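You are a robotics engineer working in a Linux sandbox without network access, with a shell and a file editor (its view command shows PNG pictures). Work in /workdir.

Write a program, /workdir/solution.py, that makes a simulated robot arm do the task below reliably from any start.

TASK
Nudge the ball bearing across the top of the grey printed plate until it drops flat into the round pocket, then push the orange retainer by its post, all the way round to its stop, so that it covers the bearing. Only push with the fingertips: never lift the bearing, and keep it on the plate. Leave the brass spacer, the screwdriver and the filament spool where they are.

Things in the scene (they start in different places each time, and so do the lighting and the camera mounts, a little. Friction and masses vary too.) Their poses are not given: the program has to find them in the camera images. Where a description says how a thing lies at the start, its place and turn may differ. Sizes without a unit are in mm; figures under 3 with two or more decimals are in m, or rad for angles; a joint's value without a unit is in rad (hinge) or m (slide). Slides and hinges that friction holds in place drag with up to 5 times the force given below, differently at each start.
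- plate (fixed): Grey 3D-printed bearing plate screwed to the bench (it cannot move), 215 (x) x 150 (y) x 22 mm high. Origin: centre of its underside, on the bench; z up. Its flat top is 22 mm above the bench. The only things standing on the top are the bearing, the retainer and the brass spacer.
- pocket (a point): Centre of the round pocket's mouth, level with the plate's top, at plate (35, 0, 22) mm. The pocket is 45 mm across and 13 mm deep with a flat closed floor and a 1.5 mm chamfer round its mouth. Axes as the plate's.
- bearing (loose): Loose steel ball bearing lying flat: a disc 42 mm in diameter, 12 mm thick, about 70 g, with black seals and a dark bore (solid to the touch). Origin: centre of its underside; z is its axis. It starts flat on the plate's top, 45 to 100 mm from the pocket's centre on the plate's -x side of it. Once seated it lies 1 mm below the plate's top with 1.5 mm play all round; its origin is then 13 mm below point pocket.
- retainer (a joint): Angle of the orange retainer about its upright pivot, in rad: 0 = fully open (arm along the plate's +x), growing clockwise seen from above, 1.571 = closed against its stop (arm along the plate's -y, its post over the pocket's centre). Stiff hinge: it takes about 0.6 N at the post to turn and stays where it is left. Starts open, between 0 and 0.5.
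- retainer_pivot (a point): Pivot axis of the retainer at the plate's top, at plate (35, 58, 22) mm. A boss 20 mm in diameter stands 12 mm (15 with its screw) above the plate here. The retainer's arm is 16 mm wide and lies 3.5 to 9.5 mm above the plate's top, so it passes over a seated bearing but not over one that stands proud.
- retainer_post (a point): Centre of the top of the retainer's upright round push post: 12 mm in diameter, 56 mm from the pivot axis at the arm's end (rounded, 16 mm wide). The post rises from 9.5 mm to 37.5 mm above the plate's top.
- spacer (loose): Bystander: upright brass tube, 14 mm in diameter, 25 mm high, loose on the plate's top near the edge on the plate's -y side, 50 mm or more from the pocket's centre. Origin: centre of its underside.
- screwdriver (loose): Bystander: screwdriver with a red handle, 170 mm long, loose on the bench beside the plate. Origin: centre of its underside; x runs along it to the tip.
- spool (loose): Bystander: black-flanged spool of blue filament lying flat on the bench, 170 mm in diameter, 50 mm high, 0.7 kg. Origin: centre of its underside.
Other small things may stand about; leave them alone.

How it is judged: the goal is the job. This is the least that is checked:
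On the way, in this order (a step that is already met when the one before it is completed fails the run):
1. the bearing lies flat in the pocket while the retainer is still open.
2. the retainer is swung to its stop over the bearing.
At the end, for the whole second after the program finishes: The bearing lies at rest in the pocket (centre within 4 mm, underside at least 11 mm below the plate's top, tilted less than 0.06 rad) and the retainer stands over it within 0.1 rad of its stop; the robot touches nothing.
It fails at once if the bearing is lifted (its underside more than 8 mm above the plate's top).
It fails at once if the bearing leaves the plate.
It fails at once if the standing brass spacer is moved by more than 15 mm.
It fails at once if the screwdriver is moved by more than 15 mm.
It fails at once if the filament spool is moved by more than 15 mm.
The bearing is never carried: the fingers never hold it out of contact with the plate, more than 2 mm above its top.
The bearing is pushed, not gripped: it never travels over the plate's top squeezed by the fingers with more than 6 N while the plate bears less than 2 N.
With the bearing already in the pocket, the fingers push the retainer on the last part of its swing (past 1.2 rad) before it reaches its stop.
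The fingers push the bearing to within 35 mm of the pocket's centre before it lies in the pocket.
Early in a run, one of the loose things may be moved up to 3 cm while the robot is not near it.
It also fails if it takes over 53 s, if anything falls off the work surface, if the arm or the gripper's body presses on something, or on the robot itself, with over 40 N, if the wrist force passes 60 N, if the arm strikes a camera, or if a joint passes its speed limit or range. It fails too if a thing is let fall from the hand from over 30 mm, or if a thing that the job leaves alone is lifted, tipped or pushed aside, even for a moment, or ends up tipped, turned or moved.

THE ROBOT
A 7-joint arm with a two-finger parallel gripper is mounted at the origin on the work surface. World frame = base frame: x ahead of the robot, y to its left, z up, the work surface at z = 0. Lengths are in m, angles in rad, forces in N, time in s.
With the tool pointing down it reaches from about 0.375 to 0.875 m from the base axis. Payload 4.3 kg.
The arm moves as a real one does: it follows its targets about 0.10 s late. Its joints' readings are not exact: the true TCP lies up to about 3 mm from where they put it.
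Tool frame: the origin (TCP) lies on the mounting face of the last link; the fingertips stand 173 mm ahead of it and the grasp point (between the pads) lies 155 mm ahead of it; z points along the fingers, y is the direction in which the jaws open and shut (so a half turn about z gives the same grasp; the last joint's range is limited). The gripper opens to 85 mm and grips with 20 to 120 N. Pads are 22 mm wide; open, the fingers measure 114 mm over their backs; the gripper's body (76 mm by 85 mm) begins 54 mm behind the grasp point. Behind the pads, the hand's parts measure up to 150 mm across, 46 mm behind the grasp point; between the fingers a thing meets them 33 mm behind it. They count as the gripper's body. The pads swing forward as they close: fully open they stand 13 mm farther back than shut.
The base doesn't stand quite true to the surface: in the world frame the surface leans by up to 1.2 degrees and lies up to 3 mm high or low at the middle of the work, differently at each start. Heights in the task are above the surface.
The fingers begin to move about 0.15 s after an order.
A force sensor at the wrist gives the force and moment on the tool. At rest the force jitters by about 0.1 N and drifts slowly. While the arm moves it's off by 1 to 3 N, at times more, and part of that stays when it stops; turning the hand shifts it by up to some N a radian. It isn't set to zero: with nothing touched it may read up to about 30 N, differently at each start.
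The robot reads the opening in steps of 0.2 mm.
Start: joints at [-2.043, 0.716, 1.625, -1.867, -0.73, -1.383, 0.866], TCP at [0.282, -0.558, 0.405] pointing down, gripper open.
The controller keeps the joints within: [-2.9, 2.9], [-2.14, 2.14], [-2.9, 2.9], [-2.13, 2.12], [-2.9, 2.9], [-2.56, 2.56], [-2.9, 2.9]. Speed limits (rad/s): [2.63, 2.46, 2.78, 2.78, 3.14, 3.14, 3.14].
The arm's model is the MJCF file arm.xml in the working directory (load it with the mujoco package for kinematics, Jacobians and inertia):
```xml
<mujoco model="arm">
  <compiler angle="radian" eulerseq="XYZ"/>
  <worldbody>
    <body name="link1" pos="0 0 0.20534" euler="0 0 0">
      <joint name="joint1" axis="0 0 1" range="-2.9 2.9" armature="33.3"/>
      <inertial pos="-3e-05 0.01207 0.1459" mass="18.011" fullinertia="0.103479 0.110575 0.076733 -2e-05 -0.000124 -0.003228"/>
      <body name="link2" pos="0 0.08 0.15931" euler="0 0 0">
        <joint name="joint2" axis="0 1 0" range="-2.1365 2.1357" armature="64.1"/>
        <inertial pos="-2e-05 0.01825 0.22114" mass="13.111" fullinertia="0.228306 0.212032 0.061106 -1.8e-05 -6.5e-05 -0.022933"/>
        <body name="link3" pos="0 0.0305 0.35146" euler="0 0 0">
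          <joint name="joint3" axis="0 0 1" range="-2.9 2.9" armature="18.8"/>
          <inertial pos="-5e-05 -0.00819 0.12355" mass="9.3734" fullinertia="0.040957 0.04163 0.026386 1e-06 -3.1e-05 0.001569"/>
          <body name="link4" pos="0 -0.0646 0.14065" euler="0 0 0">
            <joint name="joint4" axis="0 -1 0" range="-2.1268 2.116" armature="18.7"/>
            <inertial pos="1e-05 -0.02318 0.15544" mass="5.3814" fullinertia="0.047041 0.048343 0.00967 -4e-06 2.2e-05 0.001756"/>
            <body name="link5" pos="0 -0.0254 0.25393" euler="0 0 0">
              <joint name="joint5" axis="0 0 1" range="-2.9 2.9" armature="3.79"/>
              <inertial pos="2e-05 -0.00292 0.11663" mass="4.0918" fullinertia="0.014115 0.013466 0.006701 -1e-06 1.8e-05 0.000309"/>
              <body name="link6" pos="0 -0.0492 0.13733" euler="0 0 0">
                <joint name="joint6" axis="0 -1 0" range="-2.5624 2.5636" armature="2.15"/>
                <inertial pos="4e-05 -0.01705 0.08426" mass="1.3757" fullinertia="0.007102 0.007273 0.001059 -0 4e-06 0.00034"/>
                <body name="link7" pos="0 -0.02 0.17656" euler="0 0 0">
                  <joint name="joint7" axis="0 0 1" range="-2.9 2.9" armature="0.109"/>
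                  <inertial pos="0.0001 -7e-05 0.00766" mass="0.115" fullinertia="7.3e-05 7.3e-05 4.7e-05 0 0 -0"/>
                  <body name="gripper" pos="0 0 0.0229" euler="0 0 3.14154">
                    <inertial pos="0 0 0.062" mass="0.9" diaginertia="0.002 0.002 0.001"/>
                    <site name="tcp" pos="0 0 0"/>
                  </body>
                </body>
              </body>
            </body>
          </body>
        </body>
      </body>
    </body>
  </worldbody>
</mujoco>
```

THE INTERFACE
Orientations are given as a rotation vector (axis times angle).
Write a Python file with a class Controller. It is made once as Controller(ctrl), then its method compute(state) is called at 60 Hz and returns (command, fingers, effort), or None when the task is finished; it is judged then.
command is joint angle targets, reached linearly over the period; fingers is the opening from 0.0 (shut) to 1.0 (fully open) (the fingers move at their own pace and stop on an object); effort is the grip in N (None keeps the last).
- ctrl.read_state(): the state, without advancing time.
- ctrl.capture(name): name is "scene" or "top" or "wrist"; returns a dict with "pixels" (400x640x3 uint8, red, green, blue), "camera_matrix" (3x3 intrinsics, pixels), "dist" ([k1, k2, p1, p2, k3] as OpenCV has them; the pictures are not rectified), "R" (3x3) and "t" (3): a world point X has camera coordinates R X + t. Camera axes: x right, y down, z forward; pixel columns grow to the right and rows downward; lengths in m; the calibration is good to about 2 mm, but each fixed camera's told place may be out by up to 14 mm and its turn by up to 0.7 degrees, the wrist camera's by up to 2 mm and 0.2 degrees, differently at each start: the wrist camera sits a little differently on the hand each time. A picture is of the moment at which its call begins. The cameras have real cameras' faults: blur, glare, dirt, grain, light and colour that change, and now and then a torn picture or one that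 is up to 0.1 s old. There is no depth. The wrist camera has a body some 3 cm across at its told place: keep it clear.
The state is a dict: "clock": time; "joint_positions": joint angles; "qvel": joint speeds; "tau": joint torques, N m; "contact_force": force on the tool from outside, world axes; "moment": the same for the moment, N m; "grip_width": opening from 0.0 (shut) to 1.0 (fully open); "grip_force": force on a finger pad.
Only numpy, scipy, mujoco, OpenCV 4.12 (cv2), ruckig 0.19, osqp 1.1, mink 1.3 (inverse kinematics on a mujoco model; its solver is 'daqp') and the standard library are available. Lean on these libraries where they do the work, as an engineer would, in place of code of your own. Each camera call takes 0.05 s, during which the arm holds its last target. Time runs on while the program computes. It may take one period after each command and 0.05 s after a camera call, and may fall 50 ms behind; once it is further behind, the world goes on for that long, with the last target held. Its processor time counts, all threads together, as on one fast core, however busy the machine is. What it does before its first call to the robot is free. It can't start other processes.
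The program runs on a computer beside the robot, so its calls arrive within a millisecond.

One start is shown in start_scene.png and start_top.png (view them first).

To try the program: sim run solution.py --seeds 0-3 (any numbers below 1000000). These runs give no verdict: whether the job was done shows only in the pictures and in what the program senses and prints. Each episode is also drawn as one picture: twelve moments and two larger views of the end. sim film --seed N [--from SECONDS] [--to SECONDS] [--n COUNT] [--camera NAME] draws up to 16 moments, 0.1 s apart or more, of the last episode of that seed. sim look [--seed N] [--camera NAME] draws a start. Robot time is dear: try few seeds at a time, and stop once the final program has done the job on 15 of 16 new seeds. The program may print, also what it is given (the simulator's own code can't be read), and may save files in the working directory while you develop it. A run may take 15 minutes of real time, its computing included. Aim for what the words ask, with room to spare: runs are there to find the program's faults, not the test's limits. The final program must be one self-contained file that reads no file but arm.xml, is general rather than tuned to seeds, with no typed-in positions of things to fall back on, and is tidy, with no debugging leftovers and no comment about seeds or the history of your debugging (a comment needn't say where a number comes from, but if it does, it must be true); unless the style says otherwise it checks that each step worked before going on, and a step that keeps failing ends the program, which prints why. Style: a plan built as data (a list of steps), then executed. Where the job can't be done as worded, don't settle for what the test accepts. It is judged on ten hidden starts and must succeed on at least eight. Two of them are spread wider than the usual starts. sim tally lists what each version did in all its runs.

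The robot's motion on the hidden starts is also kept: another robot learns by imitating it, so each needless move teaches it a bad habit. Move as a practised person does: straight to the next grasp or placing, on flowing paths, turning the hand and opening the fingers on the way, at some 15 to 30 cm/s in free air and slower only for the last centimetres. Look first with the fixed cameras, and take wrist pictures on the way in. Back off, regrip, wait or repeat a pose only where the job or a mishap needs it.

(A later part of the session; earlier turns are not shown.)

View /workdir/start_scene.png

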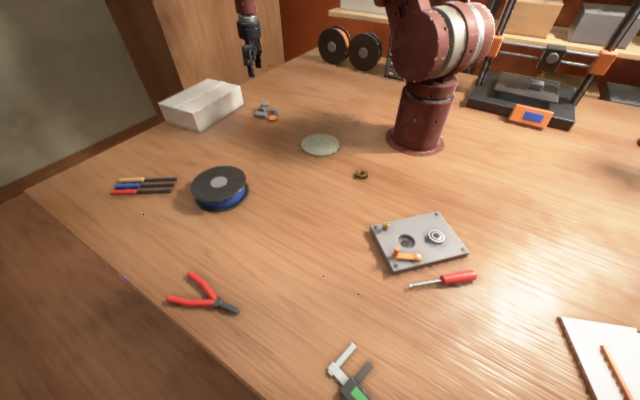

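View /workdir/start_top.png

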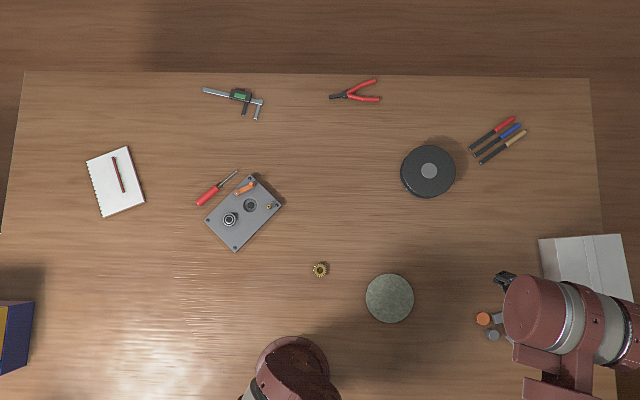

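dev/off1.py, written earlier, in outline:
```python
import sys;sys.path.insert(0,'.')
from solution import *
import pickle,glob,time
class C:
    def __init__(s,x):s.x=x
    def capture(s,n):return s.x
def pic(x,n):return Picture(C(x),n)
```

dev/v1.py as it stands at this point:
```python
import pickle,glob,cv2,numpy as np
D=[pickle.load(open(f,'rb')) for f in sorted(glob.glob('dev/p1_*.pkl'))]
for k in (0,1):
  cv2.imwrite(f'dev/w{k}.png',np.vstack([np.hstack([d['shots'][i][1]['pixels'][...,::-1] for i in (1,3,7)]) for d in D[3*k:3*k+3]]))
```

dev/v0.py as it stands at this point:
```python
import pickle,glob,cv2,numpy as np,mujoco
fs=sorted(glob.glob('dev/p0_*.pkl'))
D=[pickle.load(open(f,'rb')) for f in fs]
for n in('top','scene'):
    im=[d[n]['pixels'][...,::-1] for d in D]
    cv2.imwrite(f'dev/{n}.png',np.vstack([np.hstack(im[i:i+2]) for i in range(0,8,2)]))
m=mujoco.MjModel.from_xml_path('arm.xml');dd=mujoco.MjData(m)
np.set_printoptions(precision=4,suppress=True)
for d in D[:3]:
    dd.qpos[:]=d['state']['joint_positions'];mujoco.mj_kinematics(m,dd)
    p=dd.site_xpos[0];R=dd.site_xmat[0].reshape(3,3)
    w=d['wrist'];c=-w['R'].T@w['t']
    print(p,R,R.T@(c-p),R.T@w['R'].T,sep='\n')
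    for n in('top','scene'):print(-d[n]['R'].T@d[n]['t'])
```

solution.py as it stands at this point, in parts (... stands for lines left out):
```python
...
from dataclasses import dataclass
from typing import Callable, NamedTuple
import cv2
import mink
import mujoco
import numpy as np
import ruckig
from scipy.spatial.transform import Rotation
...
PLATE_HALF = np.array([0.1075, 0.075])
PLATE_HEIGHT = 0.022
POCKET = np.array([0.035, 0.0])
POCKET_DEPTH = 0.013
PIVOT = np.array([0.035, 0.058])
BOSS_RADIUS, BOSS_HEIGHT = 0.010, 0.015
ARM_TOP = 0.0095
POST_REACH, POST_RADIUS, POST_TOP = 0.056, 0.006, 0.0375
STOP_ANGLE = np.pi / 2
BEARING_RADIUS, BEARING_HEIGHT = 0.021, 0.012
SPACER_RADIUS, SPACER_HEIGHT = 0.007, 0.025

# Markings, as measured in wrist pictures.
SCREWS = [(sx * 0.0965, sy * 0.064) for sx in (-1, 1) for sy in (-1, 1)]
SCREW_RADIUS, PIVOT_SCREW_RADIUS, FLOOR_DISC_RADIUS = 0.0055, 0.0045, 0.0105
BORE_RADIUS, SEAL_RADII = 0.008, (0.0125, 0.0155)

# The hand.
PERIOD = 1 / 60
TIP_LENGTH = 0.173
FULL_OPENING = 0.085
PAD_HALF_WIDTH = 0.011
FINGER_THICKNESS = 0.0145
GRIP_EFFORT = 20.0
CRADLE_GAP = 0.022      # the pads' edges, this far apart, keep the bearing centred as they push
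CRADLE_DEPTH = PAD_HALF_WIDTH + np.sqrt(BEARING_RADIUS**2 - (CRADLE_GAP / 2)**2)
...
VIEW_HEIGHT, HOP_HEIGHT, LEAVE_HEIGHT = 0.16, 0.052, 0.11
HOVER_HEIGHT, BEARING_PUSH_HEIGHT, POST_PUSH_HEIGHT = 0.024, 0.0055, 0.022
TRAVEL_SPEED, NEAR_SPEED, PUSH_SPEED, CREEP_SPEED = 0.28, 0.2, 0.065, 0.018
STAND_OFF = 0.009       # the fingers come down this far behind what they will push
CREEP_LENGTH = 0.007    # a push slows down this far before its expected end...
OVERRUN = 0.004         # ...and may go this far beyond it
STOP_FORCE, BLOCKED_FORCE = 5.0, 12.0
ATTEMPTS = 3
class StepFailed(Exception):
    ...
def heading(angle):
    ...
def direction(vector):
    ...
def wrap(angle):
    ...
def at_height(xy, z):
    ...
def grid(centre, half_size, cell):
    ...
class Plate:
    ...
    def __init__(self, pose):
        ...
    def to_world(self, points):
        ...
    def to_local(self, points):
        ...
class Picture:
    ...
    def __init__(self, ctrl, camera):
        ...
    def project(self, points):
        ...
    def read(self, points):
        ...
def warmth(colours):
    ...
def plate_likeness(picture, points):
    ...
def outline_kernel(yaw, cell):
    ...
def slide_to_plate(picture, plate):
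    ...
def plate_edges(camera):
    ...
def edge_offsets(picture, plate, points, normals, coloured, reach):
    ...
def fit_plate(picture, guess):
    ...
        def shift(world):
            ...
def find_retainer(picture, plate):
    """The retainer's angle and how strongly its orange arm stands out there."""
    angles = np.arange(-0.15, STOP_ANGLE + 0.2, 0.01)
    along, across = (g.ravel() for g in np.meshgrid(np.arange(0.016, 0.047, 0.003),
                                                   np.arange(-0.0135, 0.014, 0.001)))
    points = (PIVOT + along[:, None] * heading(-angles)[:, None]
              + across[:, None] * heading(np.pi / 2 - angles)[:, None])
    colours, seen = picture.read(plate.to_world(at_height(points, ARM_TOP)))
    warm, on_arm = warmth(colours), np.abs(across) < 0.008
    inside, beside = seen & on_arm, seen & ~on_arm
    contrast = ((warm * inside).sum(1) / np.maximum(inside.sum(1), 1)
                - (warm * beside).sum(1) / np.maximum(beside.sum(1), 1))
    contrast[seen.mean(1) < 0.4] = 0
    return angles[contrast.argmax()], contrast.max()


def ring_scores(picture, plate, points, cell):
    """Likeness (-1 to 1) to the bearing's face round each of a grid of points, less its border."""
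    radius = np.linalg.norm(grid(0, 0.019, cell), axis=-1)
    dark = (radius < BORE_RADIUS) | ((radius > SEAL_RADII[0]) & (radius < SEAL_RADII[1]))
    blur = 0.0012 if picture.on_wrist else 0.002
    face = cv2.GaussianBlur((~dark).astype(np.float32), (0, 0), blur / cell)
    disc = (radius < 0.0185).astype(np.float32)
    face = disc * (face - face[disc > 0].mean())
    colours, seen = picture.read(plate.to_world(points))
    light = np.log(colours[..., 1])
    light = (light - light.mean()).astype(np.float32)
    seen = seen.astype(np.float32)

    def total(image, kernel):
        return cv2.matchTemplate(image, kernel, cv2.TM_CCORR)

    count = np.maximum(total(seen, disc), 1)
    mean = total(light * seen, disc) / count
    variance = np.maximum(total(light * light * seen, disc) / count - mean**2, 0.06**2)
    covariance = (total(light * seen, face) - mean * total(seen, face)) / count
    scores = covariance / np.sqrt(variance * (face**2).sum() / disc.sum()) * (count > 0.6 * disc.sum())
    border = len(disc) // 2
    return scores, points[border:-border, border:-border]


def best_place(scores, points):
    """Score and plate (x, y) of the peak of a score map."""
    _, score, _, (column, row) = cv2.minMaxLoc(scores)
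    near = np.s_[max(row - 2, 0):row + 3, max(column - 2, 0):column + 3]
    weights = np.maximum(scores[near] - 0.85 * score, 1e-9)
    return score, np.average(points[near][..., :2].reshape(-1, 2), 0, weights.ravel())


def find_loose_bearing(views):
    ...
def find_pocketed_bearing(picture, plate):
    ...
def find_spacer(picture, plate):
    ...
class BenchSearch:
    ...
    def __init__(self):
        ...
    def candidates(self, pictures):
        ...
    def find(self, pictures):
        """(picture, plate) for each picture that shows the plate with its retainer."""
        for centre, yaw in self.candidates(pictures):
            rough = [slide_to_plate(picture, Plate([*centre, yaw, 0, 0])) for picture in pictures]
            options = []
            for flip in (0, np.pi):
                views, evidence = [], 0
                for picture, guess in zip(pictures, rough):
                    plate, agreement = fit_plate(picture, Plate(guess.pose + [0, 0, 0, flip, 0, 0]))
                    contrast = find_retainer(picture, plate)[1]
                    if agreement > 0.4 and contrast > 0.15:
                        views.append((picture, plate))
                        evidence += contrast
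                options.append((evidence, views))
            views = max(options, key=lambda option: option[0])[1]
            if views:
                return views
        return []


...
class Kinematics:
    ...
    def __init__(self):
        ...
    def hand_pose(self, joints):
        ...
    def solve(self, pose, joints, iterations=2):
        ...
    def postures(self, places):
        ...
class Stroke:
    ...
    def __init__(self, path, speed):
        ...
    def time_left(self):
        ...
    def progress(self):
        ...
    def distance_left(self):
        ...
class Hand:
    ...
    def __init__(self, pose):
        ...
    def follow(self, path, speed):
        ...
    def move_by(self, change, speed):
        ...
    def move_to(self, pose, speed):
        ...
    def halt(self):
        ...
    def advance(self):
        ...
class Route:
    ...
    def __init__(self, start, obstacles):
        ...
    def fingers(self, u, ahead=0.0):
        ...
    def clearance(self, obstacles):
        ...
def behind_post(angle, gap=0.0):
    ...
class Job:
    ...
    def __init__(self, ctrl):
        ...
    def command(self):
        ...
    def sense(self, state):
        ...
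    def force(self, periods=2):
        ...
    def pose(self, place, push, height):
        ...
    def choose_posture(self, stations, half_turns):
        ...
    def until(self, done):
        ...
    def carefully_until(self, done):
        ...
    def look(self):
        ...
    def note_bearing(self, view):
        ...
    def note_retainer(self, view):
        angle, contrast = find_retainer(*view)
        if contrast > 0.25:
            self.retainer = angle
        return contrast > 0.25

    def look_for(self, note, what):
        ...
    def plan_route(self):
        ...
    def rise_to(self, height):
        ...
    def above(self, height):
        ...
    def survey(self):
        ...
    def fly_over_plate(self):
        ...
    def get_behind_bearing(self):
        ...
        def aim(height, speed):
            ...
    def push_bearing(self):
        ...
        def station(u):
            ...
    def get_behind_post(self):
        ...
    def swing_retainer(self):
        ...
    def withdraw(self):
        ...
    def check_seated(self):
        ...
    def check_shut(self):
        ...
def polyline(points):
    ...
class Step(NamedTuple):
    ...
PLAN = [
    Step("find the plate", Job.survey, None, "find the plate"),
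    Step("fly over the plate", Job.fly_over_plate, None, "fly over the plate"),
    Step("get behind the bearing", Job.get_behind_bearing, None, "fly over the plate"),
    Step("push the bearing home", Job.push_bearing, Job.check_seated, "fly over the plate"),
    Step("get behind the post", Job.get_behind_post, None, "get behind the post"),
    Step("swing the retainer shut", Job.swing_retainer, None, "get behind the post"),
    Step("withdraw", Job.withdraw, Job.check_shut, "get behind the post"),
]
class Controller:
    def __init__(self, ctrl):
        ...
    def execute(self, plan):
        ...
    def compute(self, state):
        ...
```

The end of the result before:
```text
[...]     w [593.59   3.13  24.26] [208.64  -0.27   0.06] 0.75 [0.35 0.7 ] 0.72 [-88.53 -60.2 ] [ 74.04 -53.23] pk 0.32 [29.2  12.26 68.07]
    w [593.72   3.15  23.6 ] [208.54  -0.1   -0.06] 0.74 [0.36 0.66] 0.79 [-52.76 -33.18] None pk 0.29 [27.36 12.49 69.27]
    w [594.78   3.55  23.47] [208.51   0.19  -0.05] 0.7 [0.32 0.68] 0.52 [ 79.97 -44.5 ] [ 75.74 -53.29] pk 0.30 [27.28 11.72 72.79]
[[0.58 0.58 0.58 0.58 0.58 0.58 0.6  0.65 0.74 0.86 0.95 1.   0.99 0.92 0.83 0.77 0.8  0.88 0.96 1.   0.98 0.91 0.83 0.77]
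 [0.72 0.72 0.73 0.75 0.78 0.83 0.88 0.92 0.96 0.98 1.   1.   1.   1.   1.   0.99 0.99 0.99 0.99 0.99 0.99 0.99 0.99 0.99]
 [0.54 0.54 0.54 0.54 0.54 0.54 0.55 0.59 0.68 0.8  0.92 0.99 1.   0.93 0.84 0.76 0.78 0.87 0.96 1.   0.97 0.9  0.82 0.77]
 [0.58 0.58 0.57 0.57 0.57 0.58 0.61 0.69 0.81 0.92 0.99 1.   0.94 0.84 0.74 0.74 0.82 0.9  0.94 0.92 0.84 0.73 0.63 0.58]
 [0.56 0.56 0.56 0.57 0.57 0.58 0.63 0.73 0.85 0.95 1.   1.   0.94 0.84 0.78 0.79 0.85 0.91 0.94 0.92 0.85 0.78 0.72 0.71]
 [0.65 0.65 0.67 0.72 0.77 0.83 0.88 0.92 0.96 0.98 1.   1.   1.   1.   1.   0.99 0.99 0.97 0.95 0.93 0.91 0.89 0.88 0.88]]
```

```bash
cd /workdir; cat > dev/off2.py <<'E'
import sys;sys.path.insert(0,'dev')
from off1 import *
S=BenchSearch()
for f in sorted(glob.glob('dev/p1_*.pkl')):
    d=pickle.load(open(f,'rb'));V=S.find([pic(d[n],n) for n in('top','scene')])
    pl=Plate(np.mean([p.pose for _,p in V],0))
    for k,(st,sh) in enumerate([d['shots'][1],d['shots'][7]]):
        p=pic(sh,'wrist');pl,a=fit_plate(p,pl if k else slide_to_plate(p,pl))
        P,N,c=plate_edges(pl.to_local(p.position));o,ok=edge_offsets(p,pl,P,N,c,.004)
        n=[29,29,42,42,16,16,8,8,8,8];n[0]=n[1]=len(np.arange(.005-.075,.075,.005));n[2]=n[3]=len(np.arange(.005-.1075,.1075,.005))
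        s='';i=0
        for j,m in enumerate(n):
            sl=np.arange(i,i+m)[ok[i:i+m]];i+=m
            if len(sl)<5:s+=' |   -  ';continue
            if j<4:s+=' | %5.2f'%(np.median(o[sl])*1e3)
            else:s+=' | %5.2f %5.2f r%5.2f'%tuple(np.linalg.lstsq(np.c_[N[sl,:2],np.ones(len(sl))],o[sl]*1e3,rcond=None)[0])
        print(s)
E
python3 dev/off2.py
```

```text
 | -0.06 |   -   |  0.16 |  0.03 |  0.29 -0.83 r 0.46 |  0.77  0.71 r 0.58 |  1.89  0.77 r-1.09 |  1.99 -0.18 r-1.25 | -0.31  0.28 r-0.56 |   -  
 |   -   |   -   |  0.06 | -0.06 |  0.31 -1.14 r 0.70 |  0.64  0.97 r 0.79 |   -   |   -   | -0.45  0.14 r-0.18 |   -  
 |   -   |  0.02 | -0.01 |  0.01 |  0.15 -0.10 r 0.33 |  0.13  0.60 r 0.42 |  0.16  0.70 r-0.73 |  0.70  0.59 r-0.78 | -0.28  0.40 r-0.20 |   -  
 |   -   |   -   | -0.03 |  0.01 | -0.56 -0.21 r 0.60 | -0.30  0.98 r 0.49 |   -   |   -   |   -   |   -  
 | -0.06 | -0.76 |  0.11 |  0.04 |  0.53 -0.82 r 0.70 |  0.53 -0.42 r 0.62 |  0.25  0.20 r-0.63 |   -   | -0.03  0.18 r-0.31 |   -  
 |  0.00 |   -   |  0.03 |  0.01 |  0.64 -0.56 r 0.73 |  0.42 -0.25 r 0.90 |   -   |   -   | -0.29  0.67 r 0.03 |   -  
 | -0.14 |   -   |  0.08 |  0.03 |  1.24 -0.59 r 0.28 |  0.93 -0.19 r 0.85 |   -   |   -   |  1.72  0.08 r-0.77 |  1.18  0.96 r-0.80
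 | -0.30 |   -   | -0.01 |  0.03 |  0.95 -1.44 r 0.50 |  1.03 -0.14 r 0.55 |   -   |   -   |  1.12 -0.11 r-0.28 |  0.17  0.79 r-0.27
 | -0.44 |   -   |  0.09 |  0.24 |  1.64 -0.56 r 0.21 |  1.19 -0.26 r 0.15 |  0.88 -0.64 r-1.01 |   -   |  0.59  0.37 r-0.54 |  0.44 -0.07 r-0.36
 | -0.18 |   -   |  0.15 |  0.22 |  1.32 -0.36 r 0.89 |  0.59  0.12 r 0.38 |   -   |   -   |  0.08  0.19 r-0.15 |  0.33  0.13 r-0.10
 | -0.17 |   -   |  0.11 |  0.03 |  1.27 -0.53 r 0.29 |  0.91 -0.27 r 0.75 |  2.04  1.12 r-0.72 |   -   |  0.98  0.35 r-0.45 |  0.91  0.44 r-0.33
 | -0.06 |   -   |  0.05 |  0.04 |  0.87 -1.01 r 0.47 |  1.29  0.52 r 0.35 |   -   |   -   |  0.88  0.49 r-0.11 |  0.43  0.41 r 0.09
```

```bash
cd /workdir; python3 - <<'E'
s=open('solution.py').read()
a=s.index('def ring_scores');b=s.index('def best_place')
s=s[:a]+'''def ring_scores(picture, plate, points, cell):
    """Likeness (up to 1) to the bearing's face round each of a grid of points, less its border.

    Both the bore and the seal must match, as a screw head or the empty pocket matches the bore.
    """
    radius = np.linalg.norm(grid(0, 0.019, cell), axis=-1)
    dark = (radius < BORE_RADIUS) | ((radius > SEAL_RADII[0]) & (radius < SEAL_RADII[1]))
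    face = cv2.GaussianBlur((~dark).astype(np.float32), (0, 0), 0.0012 / cell)
    colours, seen = picture.read(plate.to_world(points))
    seen, light = seen.astype(np.float32), np.log(colours[..., 1])
    light = (light - light.mean()) * seen

    def total(image, kernel):
        return cv2.matchTemplate(image, kernel.astype(np.float32), cv2.TM_CCORR)

    def correlation(zone):
        pattern = zone * (face - face[zone].mean()) / face[zone].std()
        count = np.maximum(total(seen, zone), 1)
        mean = total(light, zone) / count
        spread = np.sqrt(np.maximum(total(light * light, zone) / count - mean**2, 0.03**2))
        return (total(light, pattern) - mean * total(seen, pattern)) / count / spread * (count > 0.6 * zone.sum())

    border = len(radius) // 2
    scores = np.minimum(correlation(radius < 0.012), correlation((radius > 0.0105) & (radius < 0.0192)))
    return scores, points[border:-border, border:-border]


'''+s[b:]
s=s.replace('0.0055, 0.0045, 0.0105','0.005, 0.005, 0.011').replace('0.008, (0.0125, 0.0155)','0.0083, (0.0132, 0.0165)')
s=s.replace('''    contrast[seen.mean(1) < 0.4] = 0
    return angles[contrast.argmax()], contrast.max()''','''    best = contrast.argmax()
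    return angles[best], contrast[best] * (seen[best].mean() > 0.6)''')
s=s.replace("contrast > 0.25","contrast > 0.15")
open('solution.py','w').write(s)
E
python3 dev/off1.py | cut -c1-150
```

```text
dev/p0_1799216366758.pkl t 0.35
   [507.21  72.04  22.  ] [161.32  -0.    -0.  ] 0.97 [0.37 0.58] 0.58 [-48.23  -6.83]
   [528.66  54.61  21.99] [161.77   0.    -0.  ] 0.96 [0.49 0.41] 0.29 [-48.23  -7.25]
   both 0.43 [-48.25  -7.  ]
dev/p0_1799216366903.pkl t 0.317
   [615.96 -96.81  22.  ] [185.38   0.    -0.  ] 0.98 [0.   0.57] 0.33 [-18.23   7.2 ]
   [ 591.19 -103.8    22.01] [185.84  -0.     0.  ] 0.82 [0.09 0.3 ] 0.17 [-19.35   8.73]
   both 0.2 [-18.7    7.77]
dev/p0_1799216369377.pkl t 0.313
   [526.04  44.77  22.01] [212.94   0.    -0.  ] 0.94 [0.14 0.67] 0.4 [-49.2   -7.92]
   [512.76  51.87  21.99] [213.27   0.     0.  ] 0.85 [0.16 0.48] 0.16 [18.  0.]
   both 0.26 [-48.83  -7.45]
dev/p0_1799216369407.pkl t 0.292
   [641.93 -67.59  22.  ] [29.64 -0.    0.  ] 0.94 [0.   0.63] 0.52 [-64.72  34.13]
   [643.52 -54.81  22.  ] [29.83 -0.   -0.  ] 0.94 [0.03 0.44] 0.16 [-61.6   33.25]
   both 0.29 [-64.37  33.95]
dev/p0_1799216379665.pkl t 0.283
   [613.18 175.45  22.  ] [282.31  -0.    -0.  ] 0.48 [-0.15  0.19] 0.79 [-57.7   16.82]
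   [630.68 177.04  22.01] [283.38   0.    -0.  ] 0.79 [0.19 0.46] 0.43 [-58.8   -3.75]
   both 0.36 [-57.6   17.14]
dev/p0_1799216380269.pkl t 0.245
   [587.78   2.63  22.  ] [208.57  -0.     0.  ] 0.96 [0.36 0.67] 0.44 [-53.25 -32.98]
   [585.22  -0.96  22.01] [209.35  -0.    -0.  ] 0.75 [0.3  0.48] 0.15 [-53.6 -33.6]
   both 0.29 [-53.31 -33.1 ]
dev/p0_1799216382403.pkl t 0.224
   [464.66 120.55  22.  ] [261.44   0.    -0.  ] 0.98 [0.12 0.67] 0.61 [-19.2   25.73]
   [453.26 129.31  22.01] [261.58   0.    -0.  ] 0.79 [0.01 0.47] 0.12 [ 78.   -45.07]
   both 0.35 [-19.2   25.79]
dev/p0_1799216382772.pkl t 0.227
   [590.79 -94.21  22.  ] [315.24   0.    -0.  ] 0.98 [0.32 0.68] 0.49 [-37.2   -0.64]
   [599.47 -91.63  22.01] [315.96   0.    -0.  ] 0.98 [0.21 0.41] 0.17 [31.05 12.86]
   both 0.3 [-37.36  -0.5 ]
dev/p1_1799216617823.pkl t 0.302
   [641.93 -67.59  22.  ] [29.64 -0.    0.  ] 0.94 [0.   0.63] 0.52 [-64.72  34.13]
   [643.52 -54.81  22.  ] [29.83 -0.   -0.  ] 0.94 [0.03 0.44] 0.16 [-61.6   33.25]
   both 0.29 [-64.37  33.95]
    w [634.29 -57.2   23.95] [29.07 -0.11  0.13] 0.81 [0.02 0.59] 0.67 [-62.16  32.78] [ 69.86 -57.48] pk 0.25 [34.53 12.92 78.28]
    w [635.43 -57.13  23.76] [29.12 -0.26 -0.  ] 0.74 [0.03 0.57] 0.7 [-62.72  32.6 ] [ 68.62 -57.41] pk 0.24 [19.61 12.62 85.7 ]
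    w [635.66 -57.54  23.09] [29.13 -0.45  0.02] 0.75 [0.07 0.  ] 0.68 [-62.58  33.  ] None pk 0.19 [32.18 17.71 85.44]
    w [635.34 -57.38  23.6 ] [29.08 -0.28  0.07] 0.68 [0.04 0.56] 0.12 [-35.42  44.9 ] [ 69.8  -57.24] pk 0.14 [23.27 13.36 81.08]
dev/p1_1799216619825.pkl t 0.296
   [526.04  44.77  22.01] [212.94   0.    -0.  ] 0.94 [0.14 0.67] 0.4 [-49.2   -7.92]
   [512.76  51.87  21.99] [213.27   0.     0.  ] 0.85 [0.16 0.48] 0.16 [18.  0.]
   both 0.26 [-48.83  -7.45]
    w [509.76  44.31  22.67] [212.43   0.2   -0.07] 0.82 [0.16 0.64] 0.41 [-48.99  -6.31] [ 54.41 -52.3 ] pk 0.25 [25.23 13.84 86.9 ]
    w [509.8   44.4   22.98] [212.44   0.14  -0.13] 0.82 [0.17 0.  ] 0.51 [-48.8   -6.05] [ 53.86 -51.99] pk 0.26 [21.31 13.14 83.58]
    w [509.9   44.49  22.43] [212.64   0.01   0.02] 0.7 [0.35 0.  ] 0.55 [-49.07  -5.92] None pk 0.23 [21.99 15.39 84.16]
    w [510.11  44.31  21.89] [212.55   0.16   0.  ] 0.77 [0.17 0.65] 0.15 [ 40.8  -60.74] [ 54.14 -52.18] pk 0.23 [26.75 16.05 87.23]
dev/p1_1799216619990.pkl t 0.267
   [615.96 -96.81  22.  ] [185.38   0.    -0.  ] 0.98 [0.   0.57] 0.33 [-18.23   7.2 ]
   [ 591.19 -103.8    22.01] [185.84  -0.     0.  ] 0.82 [0.09 0.3 ] 0.17 [-19.35   8.73]
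   both 0.2 [-18.7    7.77]
    w [605.12 -95.41  25.1 ] [185.51  -0.03   0.12] 0.91 [-0.01  0.27] 0.54 [-18.13   7.97] [ 64.13 -50.07] pk 0.25 [ 32.91  17.45 103.74]
    w [605.06 -95.08  26.08] [185.43   0.13   0.11] 0.75 [-0.01  0.21] 0.7 [-18.03   7.99] [ 63.7  -49.62] pk 0.25 [ 26.57  18.93 107.22]
    w [605.43 -95.08  25.96] [185.44   0.15   0.1 ] 0.76 [0.   0.18] 0.74 [-18.     7.93] None pk 0.23 [ 27.8   19.56 107.09]
    w [605.31 -95.12  24.97] [185.57   0.19  -0.18] 0.69 [0.  0.2] 0.15 [ 93.6  -60.39] [ 63.89 -49.64] pk 0.26 [ 26.83  18.55 103.39]
dev/p1_1799216620163.pkl t 0.351
   [507.21  72.04  22.  ] [161.32  -0.    -0.  ] 0.97 [0.37 0.58] 0.58 [-48.23  -6.83]
   [528.66  54.61  21.99] [161.77   0.    -0.  ] 0.96 [0.49 0.41] 0.29 [-48.23  -7.25]
   both 0.43 [-48.25  -7.  ]
    w [515.58  51.13  23.47] [160.84  -0.21   0.06] 0.74 [0.34 0.64] 0.56 [-45.77  -7.2 ] [ 65.19 -58.86] pk 0.23 [ 36.28  24.73 103.84]
    w [514.46  52.09  24.61] [160.85  -0.34   0.06] 0.71 [0.37 0.67] 0.72 [-46.8  -7.2] [ 63.29 -58.61] pk 0.16 [ 29.01  18.87 104.46]
    w [514.9   52.14  24.16] [160.81  -0.11   0.03] 0.67 [0.39 0.66] 0.15 [ 73.1 -50.8] [ 62.91 -58.52] pk 0.15 [ 34.15  21.91 106.23]
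    w [515.68  51.3   24.35] [160.77  -0.08   0.06] 0.63 [0.36 0.68] 0.1 [82.38 36.  ] [ 65.15 -58.69] pk 0.13 [17.14 11.25 70.88]
dev/p1_1799216649177.pkl t 0.246
   [613.18 175.45  22.  ] [282.31  -0.    -0.  ] 0.48 [-0.15  0.19] 0.79 [-57.7   16.82]
   [630.68 177.04  22.01] [283.38   0.    -0.  ] 0.79 [0.19 0.46] 0.43 [-58.8   -3.75]
   both 0.36 [-57.6   17.14]
    w [627.66 181.04  25.38] [282.26   0.35   0.06] 0.74 [0.29 0.66] 0.33 [-57.6  -2.4] [ 48.24 -49.22] pk 0.20 [ 38.88  17.58 107.6 ]
    w [627.61 179.78  25.16] [282.46   0.49   0.06] 0.77 [0.29 0.69] 0.28 [-56.4  -2.4] [ 46.52 -49.  ] pk 0.22 [20.77 12.2  83.63]
    w [627.75 179.78  24.67] [282.4    0.41   0.13] 0.84 [0.31 0.67] 0.12 [ 46.54 -38.4 ] [ 46.48 -49.1 ] pk 0.24 [ 20.74  14.56 101.81]
    w [628.17 181.03  24.38] [282.31   0.39  -0.06] 0.7 [0.28 0.64] 0.14 [ 44.05 -58.8 ] [ 48.36 -48.48] pk 0.20 [ 29.13  18.7  107.89]
dev/p1_1799216649498.pkl t 0.315
   [587.78   2.63  22.  ] [208.57  -0.     0.  ] 0.96 [0.36 0.67] 0.44 [-53.25 -32.98]
   [585.22  -0.96  22.01] [209.35  -0.    -0.  ] 0.75 [0.3  0.48] 0.15 [-53.6 -33.6]
   both 0.29 [-53.31 -33.1 ]
    w [594.59   3.78  23.4 ] [208.66  -0.18   0.01] 0.81 [0.32 0.68] 0.39 [-52.78 -32.4 ] [ 75.77 -53.56] pk 0.18 [48.24 16.08 96.24]
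    w [593.73   3.22  24.21] [208.56  -0.28   0.07] 0.74 [0.34 0.69] 0.52 [-53.06 -32.62] [ 74.24 -53.11] pk 0.17 [ 32.66  16.42 101.55]
    w [594.04   3.5   23.34] [208.48   0.     0.07] 0.83 [0.35 0.65] 0.6 [-52.8  -32.69] None pk 0.17 [ 27.24  16.55 105.98]
    w [594.84   3.6   23.51] [208.5    0.16  -0.  ] 0.67 [0.32 0.68] 0.13 [ 85.9  -47.18] [ 75.8 -53.2] pk 0.14 [26.8  17.14 92.93]
[[0.58 0.58 0.58 0.58 0.58 0.58 0.6  0.65 0.75 0.86 0.96 1.   0.99 0.92 0.82 0.77 0.8  0.89 0.97 1.   0.97 0.9  0.82 0.77]
 [0.69 0.69 0.69 0.69 0.68 0.68 0.68 0.7  0.76 0.85 0.94 1.   1.   0.94 0.85 0.77 0.78 0.86 0.93 0.97 0.95 0.89 0.81 0.75]
 [0.53 0.53 0.53 0.53 0.54 0.54 0.55 0.59 0.69 0.81 0.93 0.99 0.99 0.93 0.83 0.76 0.78 0.87 0.97 1.   0.97 0.9  0.81 0.77]
 [0.58 0.57 0.57 0.57 0.57 0.57 0.58 0.64 0.75 0.87 0.96 1.   0.97 0.87 0.76 0.72 0.77 0.86 0.93 0.94 0.88 0.77 0.66 0.59]
 [0.57 0.57 0.57 0.57 0.58 0.63 0.71 0.82 0.92 0.99 1.   0.96 0.87 0.8  0.79 0.83 0.89 0.93 0.93 0.88 0.81 0.75 0.72 0.73]
 [0.53 0.53 0.54 0.54 0.55 0.55 0.58 0.65 0.76 0.88 0.96 1.   0.98 0.9  0.81 0.76 0.8  0.88 0.94 0.95 0.9  0.81 0.71 0.64]]
```

```bash
cd /workdir; python3 - <<'E'
s=open('solution.py').read()
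s=s.replace('''    face = cv2.GaussianBlur((~dark).astype(np.float32), (0, 0), 0.0012 / cell)
    colours, seen = picture.read(plate.to_world(points))
    seen, light = seen.astype(np.float32), np.log(colours[..., 1])
    light = (light - light.mean()) * seen
''','''    colours, seen = picture.read(plate.to_world(points))
    seen, light = seen.astype(np.float32), np.log(colours[..., 1])

    def blur(image, size):
        return cv2.GaussianBlur(image.astype(np.float32), (0, 0), size / cell, borderType=cv2.BORDER_REPLICATE)

    face = blur(~dark, 0.0012) - blur(~dark, 0.0025)
    light = (light - blur(light * seen, 0.002) / np.maximum(blur(seen, 0.002), 1e-3)) * seen
''').replace("0.03**2","0.015**2").replace("radius < 0.012), correlation((radius > 0.0105) & (radius < 0.0192))","radius < 0.0115), correlation((radius > 0.0115) & (radius < 0.0192))").replace('(0.0132, 0.0165)','(0.0135, 0.0165)')
s=s.replace("agreement > 0.4 and","agreement > 0.6 and")
open('solution.py','w').write(s)
E
python3 dev/off1.py | cut -c1-150 | grep -v pkl
cat > dev/off3.py <<'E'
import sys;sys.path.insert(0,'dev')
from off1 import *
S=BenchSearch();R=[]
for f in sorted(glob.glob('dev/p0_*.pkl')):
    d=pickle.load(open(f,'rb'));R.append(np.hstack([plate_likeness(pic(d[n],n),S.points) for n in('top','scene')]))
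cv2.imwrite('dev/l.png',((np.vstack([np.hstack(R[:4]),np.hstack(R[4:])])+.5)*255).astype('u1'))
E
python3 dev/off3.py
```

View /workdir/dev/l.png

```text
   [507.21  72.04  22.  ] [161.32  -0.    -0.  ] 0.97 [0.37 0.58] 0.77 [-48.    -6.88]
   [528.66  54.61  21.99] [161.77   0.    -0.  ] 0.96 [0.49 0.41] 0.71 [-48.38  -7.2 ]
   both 0.74 [-48.2  -7.2]
   [615.96 -96.81  22.  ] [185.38   0.    -0.  ] 0.98 [0.   0.57] 0.69 [-18.32   7.2 ]
   [ 591.19 -103.8    22.01] [185.84  -0.     0.  ] 0.82 [0.09 0.3 ] 0.58 [-19.55   8.4 ]
   both 0.54 [-19.14   7.81]
   [526.04  44.77  22.01] [212.94   0.    -0.  ] 0.94 [0.14 0.67] 0.63 [-49.01  -7.64]
   [512.76  51.87  21.99] [213.27   0.     0.  ] 0.85 [0.16 0.48] 0.53 [-48.54  -6.19]
   both 0.53 [-48.56  -6.94]
   [641.93 -67.59  22.  ] [29.64 -0.    0.  ] 0.94 [0.   0.63] 0.74 [-64.8   34.07]
   [643.52 -54.81  22.  ] [29.83 -0.   -0.  ] 0.94 [0.03 0.44] 0.48 [-60.96  33.6 ]
   both 0.44 [-63.9  33.6]
   [630.68 177.04  22.01] [283.38   0.    -0.  ] 0.79 [0.19 0.46] 0.78 [-58.8   -3.68]
   both 0.78 [-58.8   -3.68]
   [587.78   2.63  22.  ] [208.57  -0.     0.  ] 0.96 [0.36 0.67] 0.72 [-53.17 -32.73]
   [585.22  -0.96  22.01] [209.35  -0.    -0.  ] 0.75 [0.3  0.48] 0.63 [-53.98 -33.6 ]
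   both 0.62 [-53.43 -33.16]
   [464.66 120.55  22.  ] [261.44   0.    -0.  ] 0.98 [0.12 0.67] 0.79 [-19.2   25.84]
   [453.26 129.31  22.01] [261.58   0.    -0.  ] 0.79 [0.01 0.47] 0.46 [-19.2   26.91]
   both 0.62 [-19.2   26.12]
   [590.79 -94.21  22.  ] [315.24   0.    -0.  ] 0.98 [0.32 0.68] 0.74 [-37.2   -0.69]
   [599.47 -91.63  22.01] [315.96   0.    -0.  ] 0.98 [0.21 0.41] 0.59 [-38.4    0.05]
   both 0.58 [-37.62  -0.29]
   [641.93 -67.59  22.  ] [29.64 -0.    0.  ] 0.94 [0.   0.63] 0.74 [-64.8   34.07]
   [643.52 -54.81  22.  ] [29.83 -0.   -0.  ] 0.94 [0.03 0.44] 0.48 [-60.96  33.6 ]
   both 0.44 [-63.9  33.6]
    w [634.29 -57.2   23.95] [29.07 -0.11  0.13] 0.81 [0.02 0.59] 0.84 [-62.27  32.9 ] [ 69.86 -57.48] pk 0.23 [ 37.67  17.69 115.29]
    w [635.43 -57.13  23.76] [29.12 -0.26 -0.  ] 0.74 [0.03 0.57] 0.86 [-62.53  32.67] [ 68.62 -57.41] pk 0.25 [ 31.43  18.25 121.69]
    w [635.66 -57.54  23.09] [29.13 -0.45  0.02] 0.75 [0.07 0.  ] 0.85 [-62.4   33.06] None pk 0.23 [ 33.46  20.23 113.67]
    w [635.34 -57.38  23.6 ] [29.08 -0.28  0.07] 0.68 [0.04 0.56] 0.25 [ 48. -60.] [ 69.8  -57.24] pk 0.25 [ 29.6   16.94 109.95]
   [526.04  44.77  22.01] [212.94   0.    -0.  ] 0.94 [0.14 0.67] 0.63 [-49.01  -7.64]
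   [512.76  51.87  21.99] [213.27   0.     0.  ] 0.85 [0.16 0.48] 0.53 [-48.54  -6.19]
   both 0.53 [-48.56  -6.94]
    w [509.76  44.31  22.67] [212.43   0.2   -0.07] 0.82 [0.16 0.64] 0.78 [-49.01  -6.21] [ 54.41 -52.3 ] pk 0.28 [ 38.79  18.04 114.68]
    w [509.8   44.4   22.98] [212.44   0.14  -0.13] 0.82 [0.17 0.  ] 0.82 [-48.89  -6.01] [ 53.86 -51.99] pk 0.30 [ 32.8   18.42 115.58]
    w [509.9   44.49  22.43] [212.64   0.01   0.02] 0.7 [0.35 0.  ] 0.83 [-49.2  -6. ] None pk 0.30 [ 33.03  20.03 116.73]
    w [510.11  44.31  21.89] [212.55   0.16   0.  ] 0.77 [0.17 0.65] 0.26 [ 55.81 -50.32] [ 54.14 -52.18] pk 0.30 [ 30.53  18.07 114.12]
   [615.96 -96.81  22.  ] [185.38   0.    -0.  ] 0.98 [0.   0.57] 0.69 [-18.32   7.2 ]
   [ 591.19 -103.8    22.01] [185.84  -0.     0.  ] 0.82 [0.09 0.3 ] 0.58 [-19.55   8.4 ]
   both 0.54 [-19.14   7.81]
    w [605.12 -95.41  25.1 ] [185.51  -0.03   0.12] 0.91 [-0.01  0.27] 0.81 [-18.     7.85] [ 64.13 -50.07] pk 0.24 [ 41.44  18.81 112.38]
    w [605.06 -95.08  26.08] [185.43   0.13   0.11] 0.75 [-0.01  0.21] 0.88 [-18.     7.93] [ 63.7  -49.62] pk 0.24 [ 31.09  19.59 114.67]
    w [605.43 -95.08  25.96] [185.44   0.15   0.1 ] 0.76 [0.   0.18] 0.87 [-18.     7.88] None pk 0.28 [ 25.52  18.69 103.62]
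    w [605.31 -95.12  24.97] [185.57   0.19  -0.18] 0.69 [0.  0.2] 0.24 [ 81.6  -37.65] [ 63.89 -49.64] pk 0.27 [ 20.8   15.08 102.4 ]
   [507.21  72.04  22.  ] [161.32  -0.    -0.  ] 0.97 [0.37 0.58] 0.77 [-48.    -6.88]
   [528.66  54.61  21.99] [161.77   0.    -0.  ] 0.96 [0.49 0.41] 0.71 [-48.38  -7.2 ]
   both 0.74 [-48.2  -7.2]
    w [515.58  51.13  23.47] [160.84  -0.21   0.06] 0.74 [0.34 0.64] 0.92 [-46.04  -7.2 ] [ 65.19 -58.86] pk 0.24 [ 33.72  17.46 104.87]
    w [514.46  52.09  24.61] [160.85  -0.34   0.06] 0.71 [0.37 0.67] 0.93 [-46.89  -7.2 ] [ 63.29 -58.61] pk 0.25 [26.43 15.3  97.5 ]
    w [514.9   52.14  24.16] [160.81  -0.11   0.03] 0.67 [0.39 0.66] 0.26 [-36.99  -8.12] [ 62.91 -58.52] pk 0.28 [23.86 14.6  81.2 ]
    w [515.68  51.3   24.35] [160.77  -0.08   0.06] 0.63 [0.36 0.68] 0.25 [-22.69  56.4 ] [ 65.15 -58.69] pk 0.25 [ 21.33  14.44 101.35]
   [630.68 177.04  22.01] [283.38   0.    -0.  ] 0.79 [0.19 0.46] 0.78 [-58.8   -3.68]
   both 0.78 [-58.8   -3.68]
    w [627.65 181.06  25.31] [282.27   0.35   0.06] 0.75 [0.29 0.66] 0.84 [-57.6  -2.4] [ 48.26 -49.23] pk 0.27 [36.55 13.26 94.82]
    w [627.62 179.81  25.16] [282.45   0.5    0.05] 0.78 [0.29 0.69] 0.38 [-56.4  -2.4] [ 46.54 -49.  ] pk 0.30 [23.51 18.64 99.81]
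    w [627.76 179.78  24.65] [282.39   0.42   0.12] 0.84 [0.31 0.67] 0.33 [55.96 25.03] [ 46.48 -49.11] pk 0.31 [ 24.64  16.97 106.54]
    w [628.18 181.03  24.4 ] [282.3    0.4   -0.07] 0.69 [0.28 0.64] 0.25 [84.57 46.91] [ 48.35 -48.48] pk 0.28 [ 29.6   20.66 108.19]
   [587.78   2.63  22.  ] [208.57  -0.     0.  ] 0.96 [0.36 0.67] 0.72 [-53.17 -32.73]
   [585.22  -0.96  22.01] [209.35  -0.    -0.  ] 0.75 [0.3  0.48] 0.63 [-53.98 -33.6 ]
   both 0.62 [-53.43 -33.16]
    w [594.59   3.78  23.4 ] [208.66  -0.18   0.01] 0.81 [0.32 0.68] 0.91 [-52.8 -32.4] [ 75.77 -53.56] pk 0.24 [ 37.9   19.43 110.94]
    w [593.73   3.22  24.21] [208.56  -0.28   0.07] 0.74 [0.34 0.69] 0.87 [-53.31 -32.57] [ 74.24 -53.11] pk 0.27 [ 32.77  20.54 112.59]
    w [594.04   3.5   23.34] [208.48   0.     0.07] 0.83 [0.35 0.65] 0.91 [-53.19 -32.4 ] None pk 0.27 [ 27.41  19.07 102.13]
    w [594.84   3.6   23.51] [208.5    0.16  -0.  ] 0.67 [0.32 0.68] 0.25 [64.12 19.91] [ 75.8 -53.2] pk 0.26 [ 27.4   18.9  119.93]
[[0.58 0.58 0.58 0.58 0.58 0.58 0.6  0.66 0.76 0.88 0.96 1.   0.98 0.9  0.81 0.77 0.81 0.9  0.97 0.99 0.96 0.89 0.81 0.76]
 [0.69 0.69 0.69 0.68 0.68 0.68 0.68 0.7  0.75 0.84 0.94 1.   1.   0.94 0.85 0.78 0.78 0.85 0.93 0.97 0.95 0.89 0.81 0.75]
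 [0.53 0.53 0.53 0.53 0.53 0.54 0.55 0.6  0.69 0.81 0.93 0.99 0.99 0.92 0.82 0.75 0.78 0.88 0.97 1.   0.97 0.9  0.81 0.77]
 [0.58 0.57 0.57 0.57 0.57 0.57 0.58 0.63 0.74 0.86 0.96 1.   0.97 0.88 0.77 0.72 0.76 0.86 0.93 0.94 0.88 0.78 0.67 0.6 ]
 [0.57 0.57 0.57 0.57 0.58 0.62 0.71 0.82 0.92 0.99 1.   0.96 0.88 0.8  0.79 0.83 0.89 0.93 0.93 0.88 0.81 0.75 0.72 0.73]
 [0.53 0.53 0.54 0.54 0.54 0.55 0.57 0.63 0.74 0.86 0.95 1.   0.99 0.92 0.82 0.77 0.79 0.87 0.94 0.95 0.91 0.83 0.73 0.65]]
```

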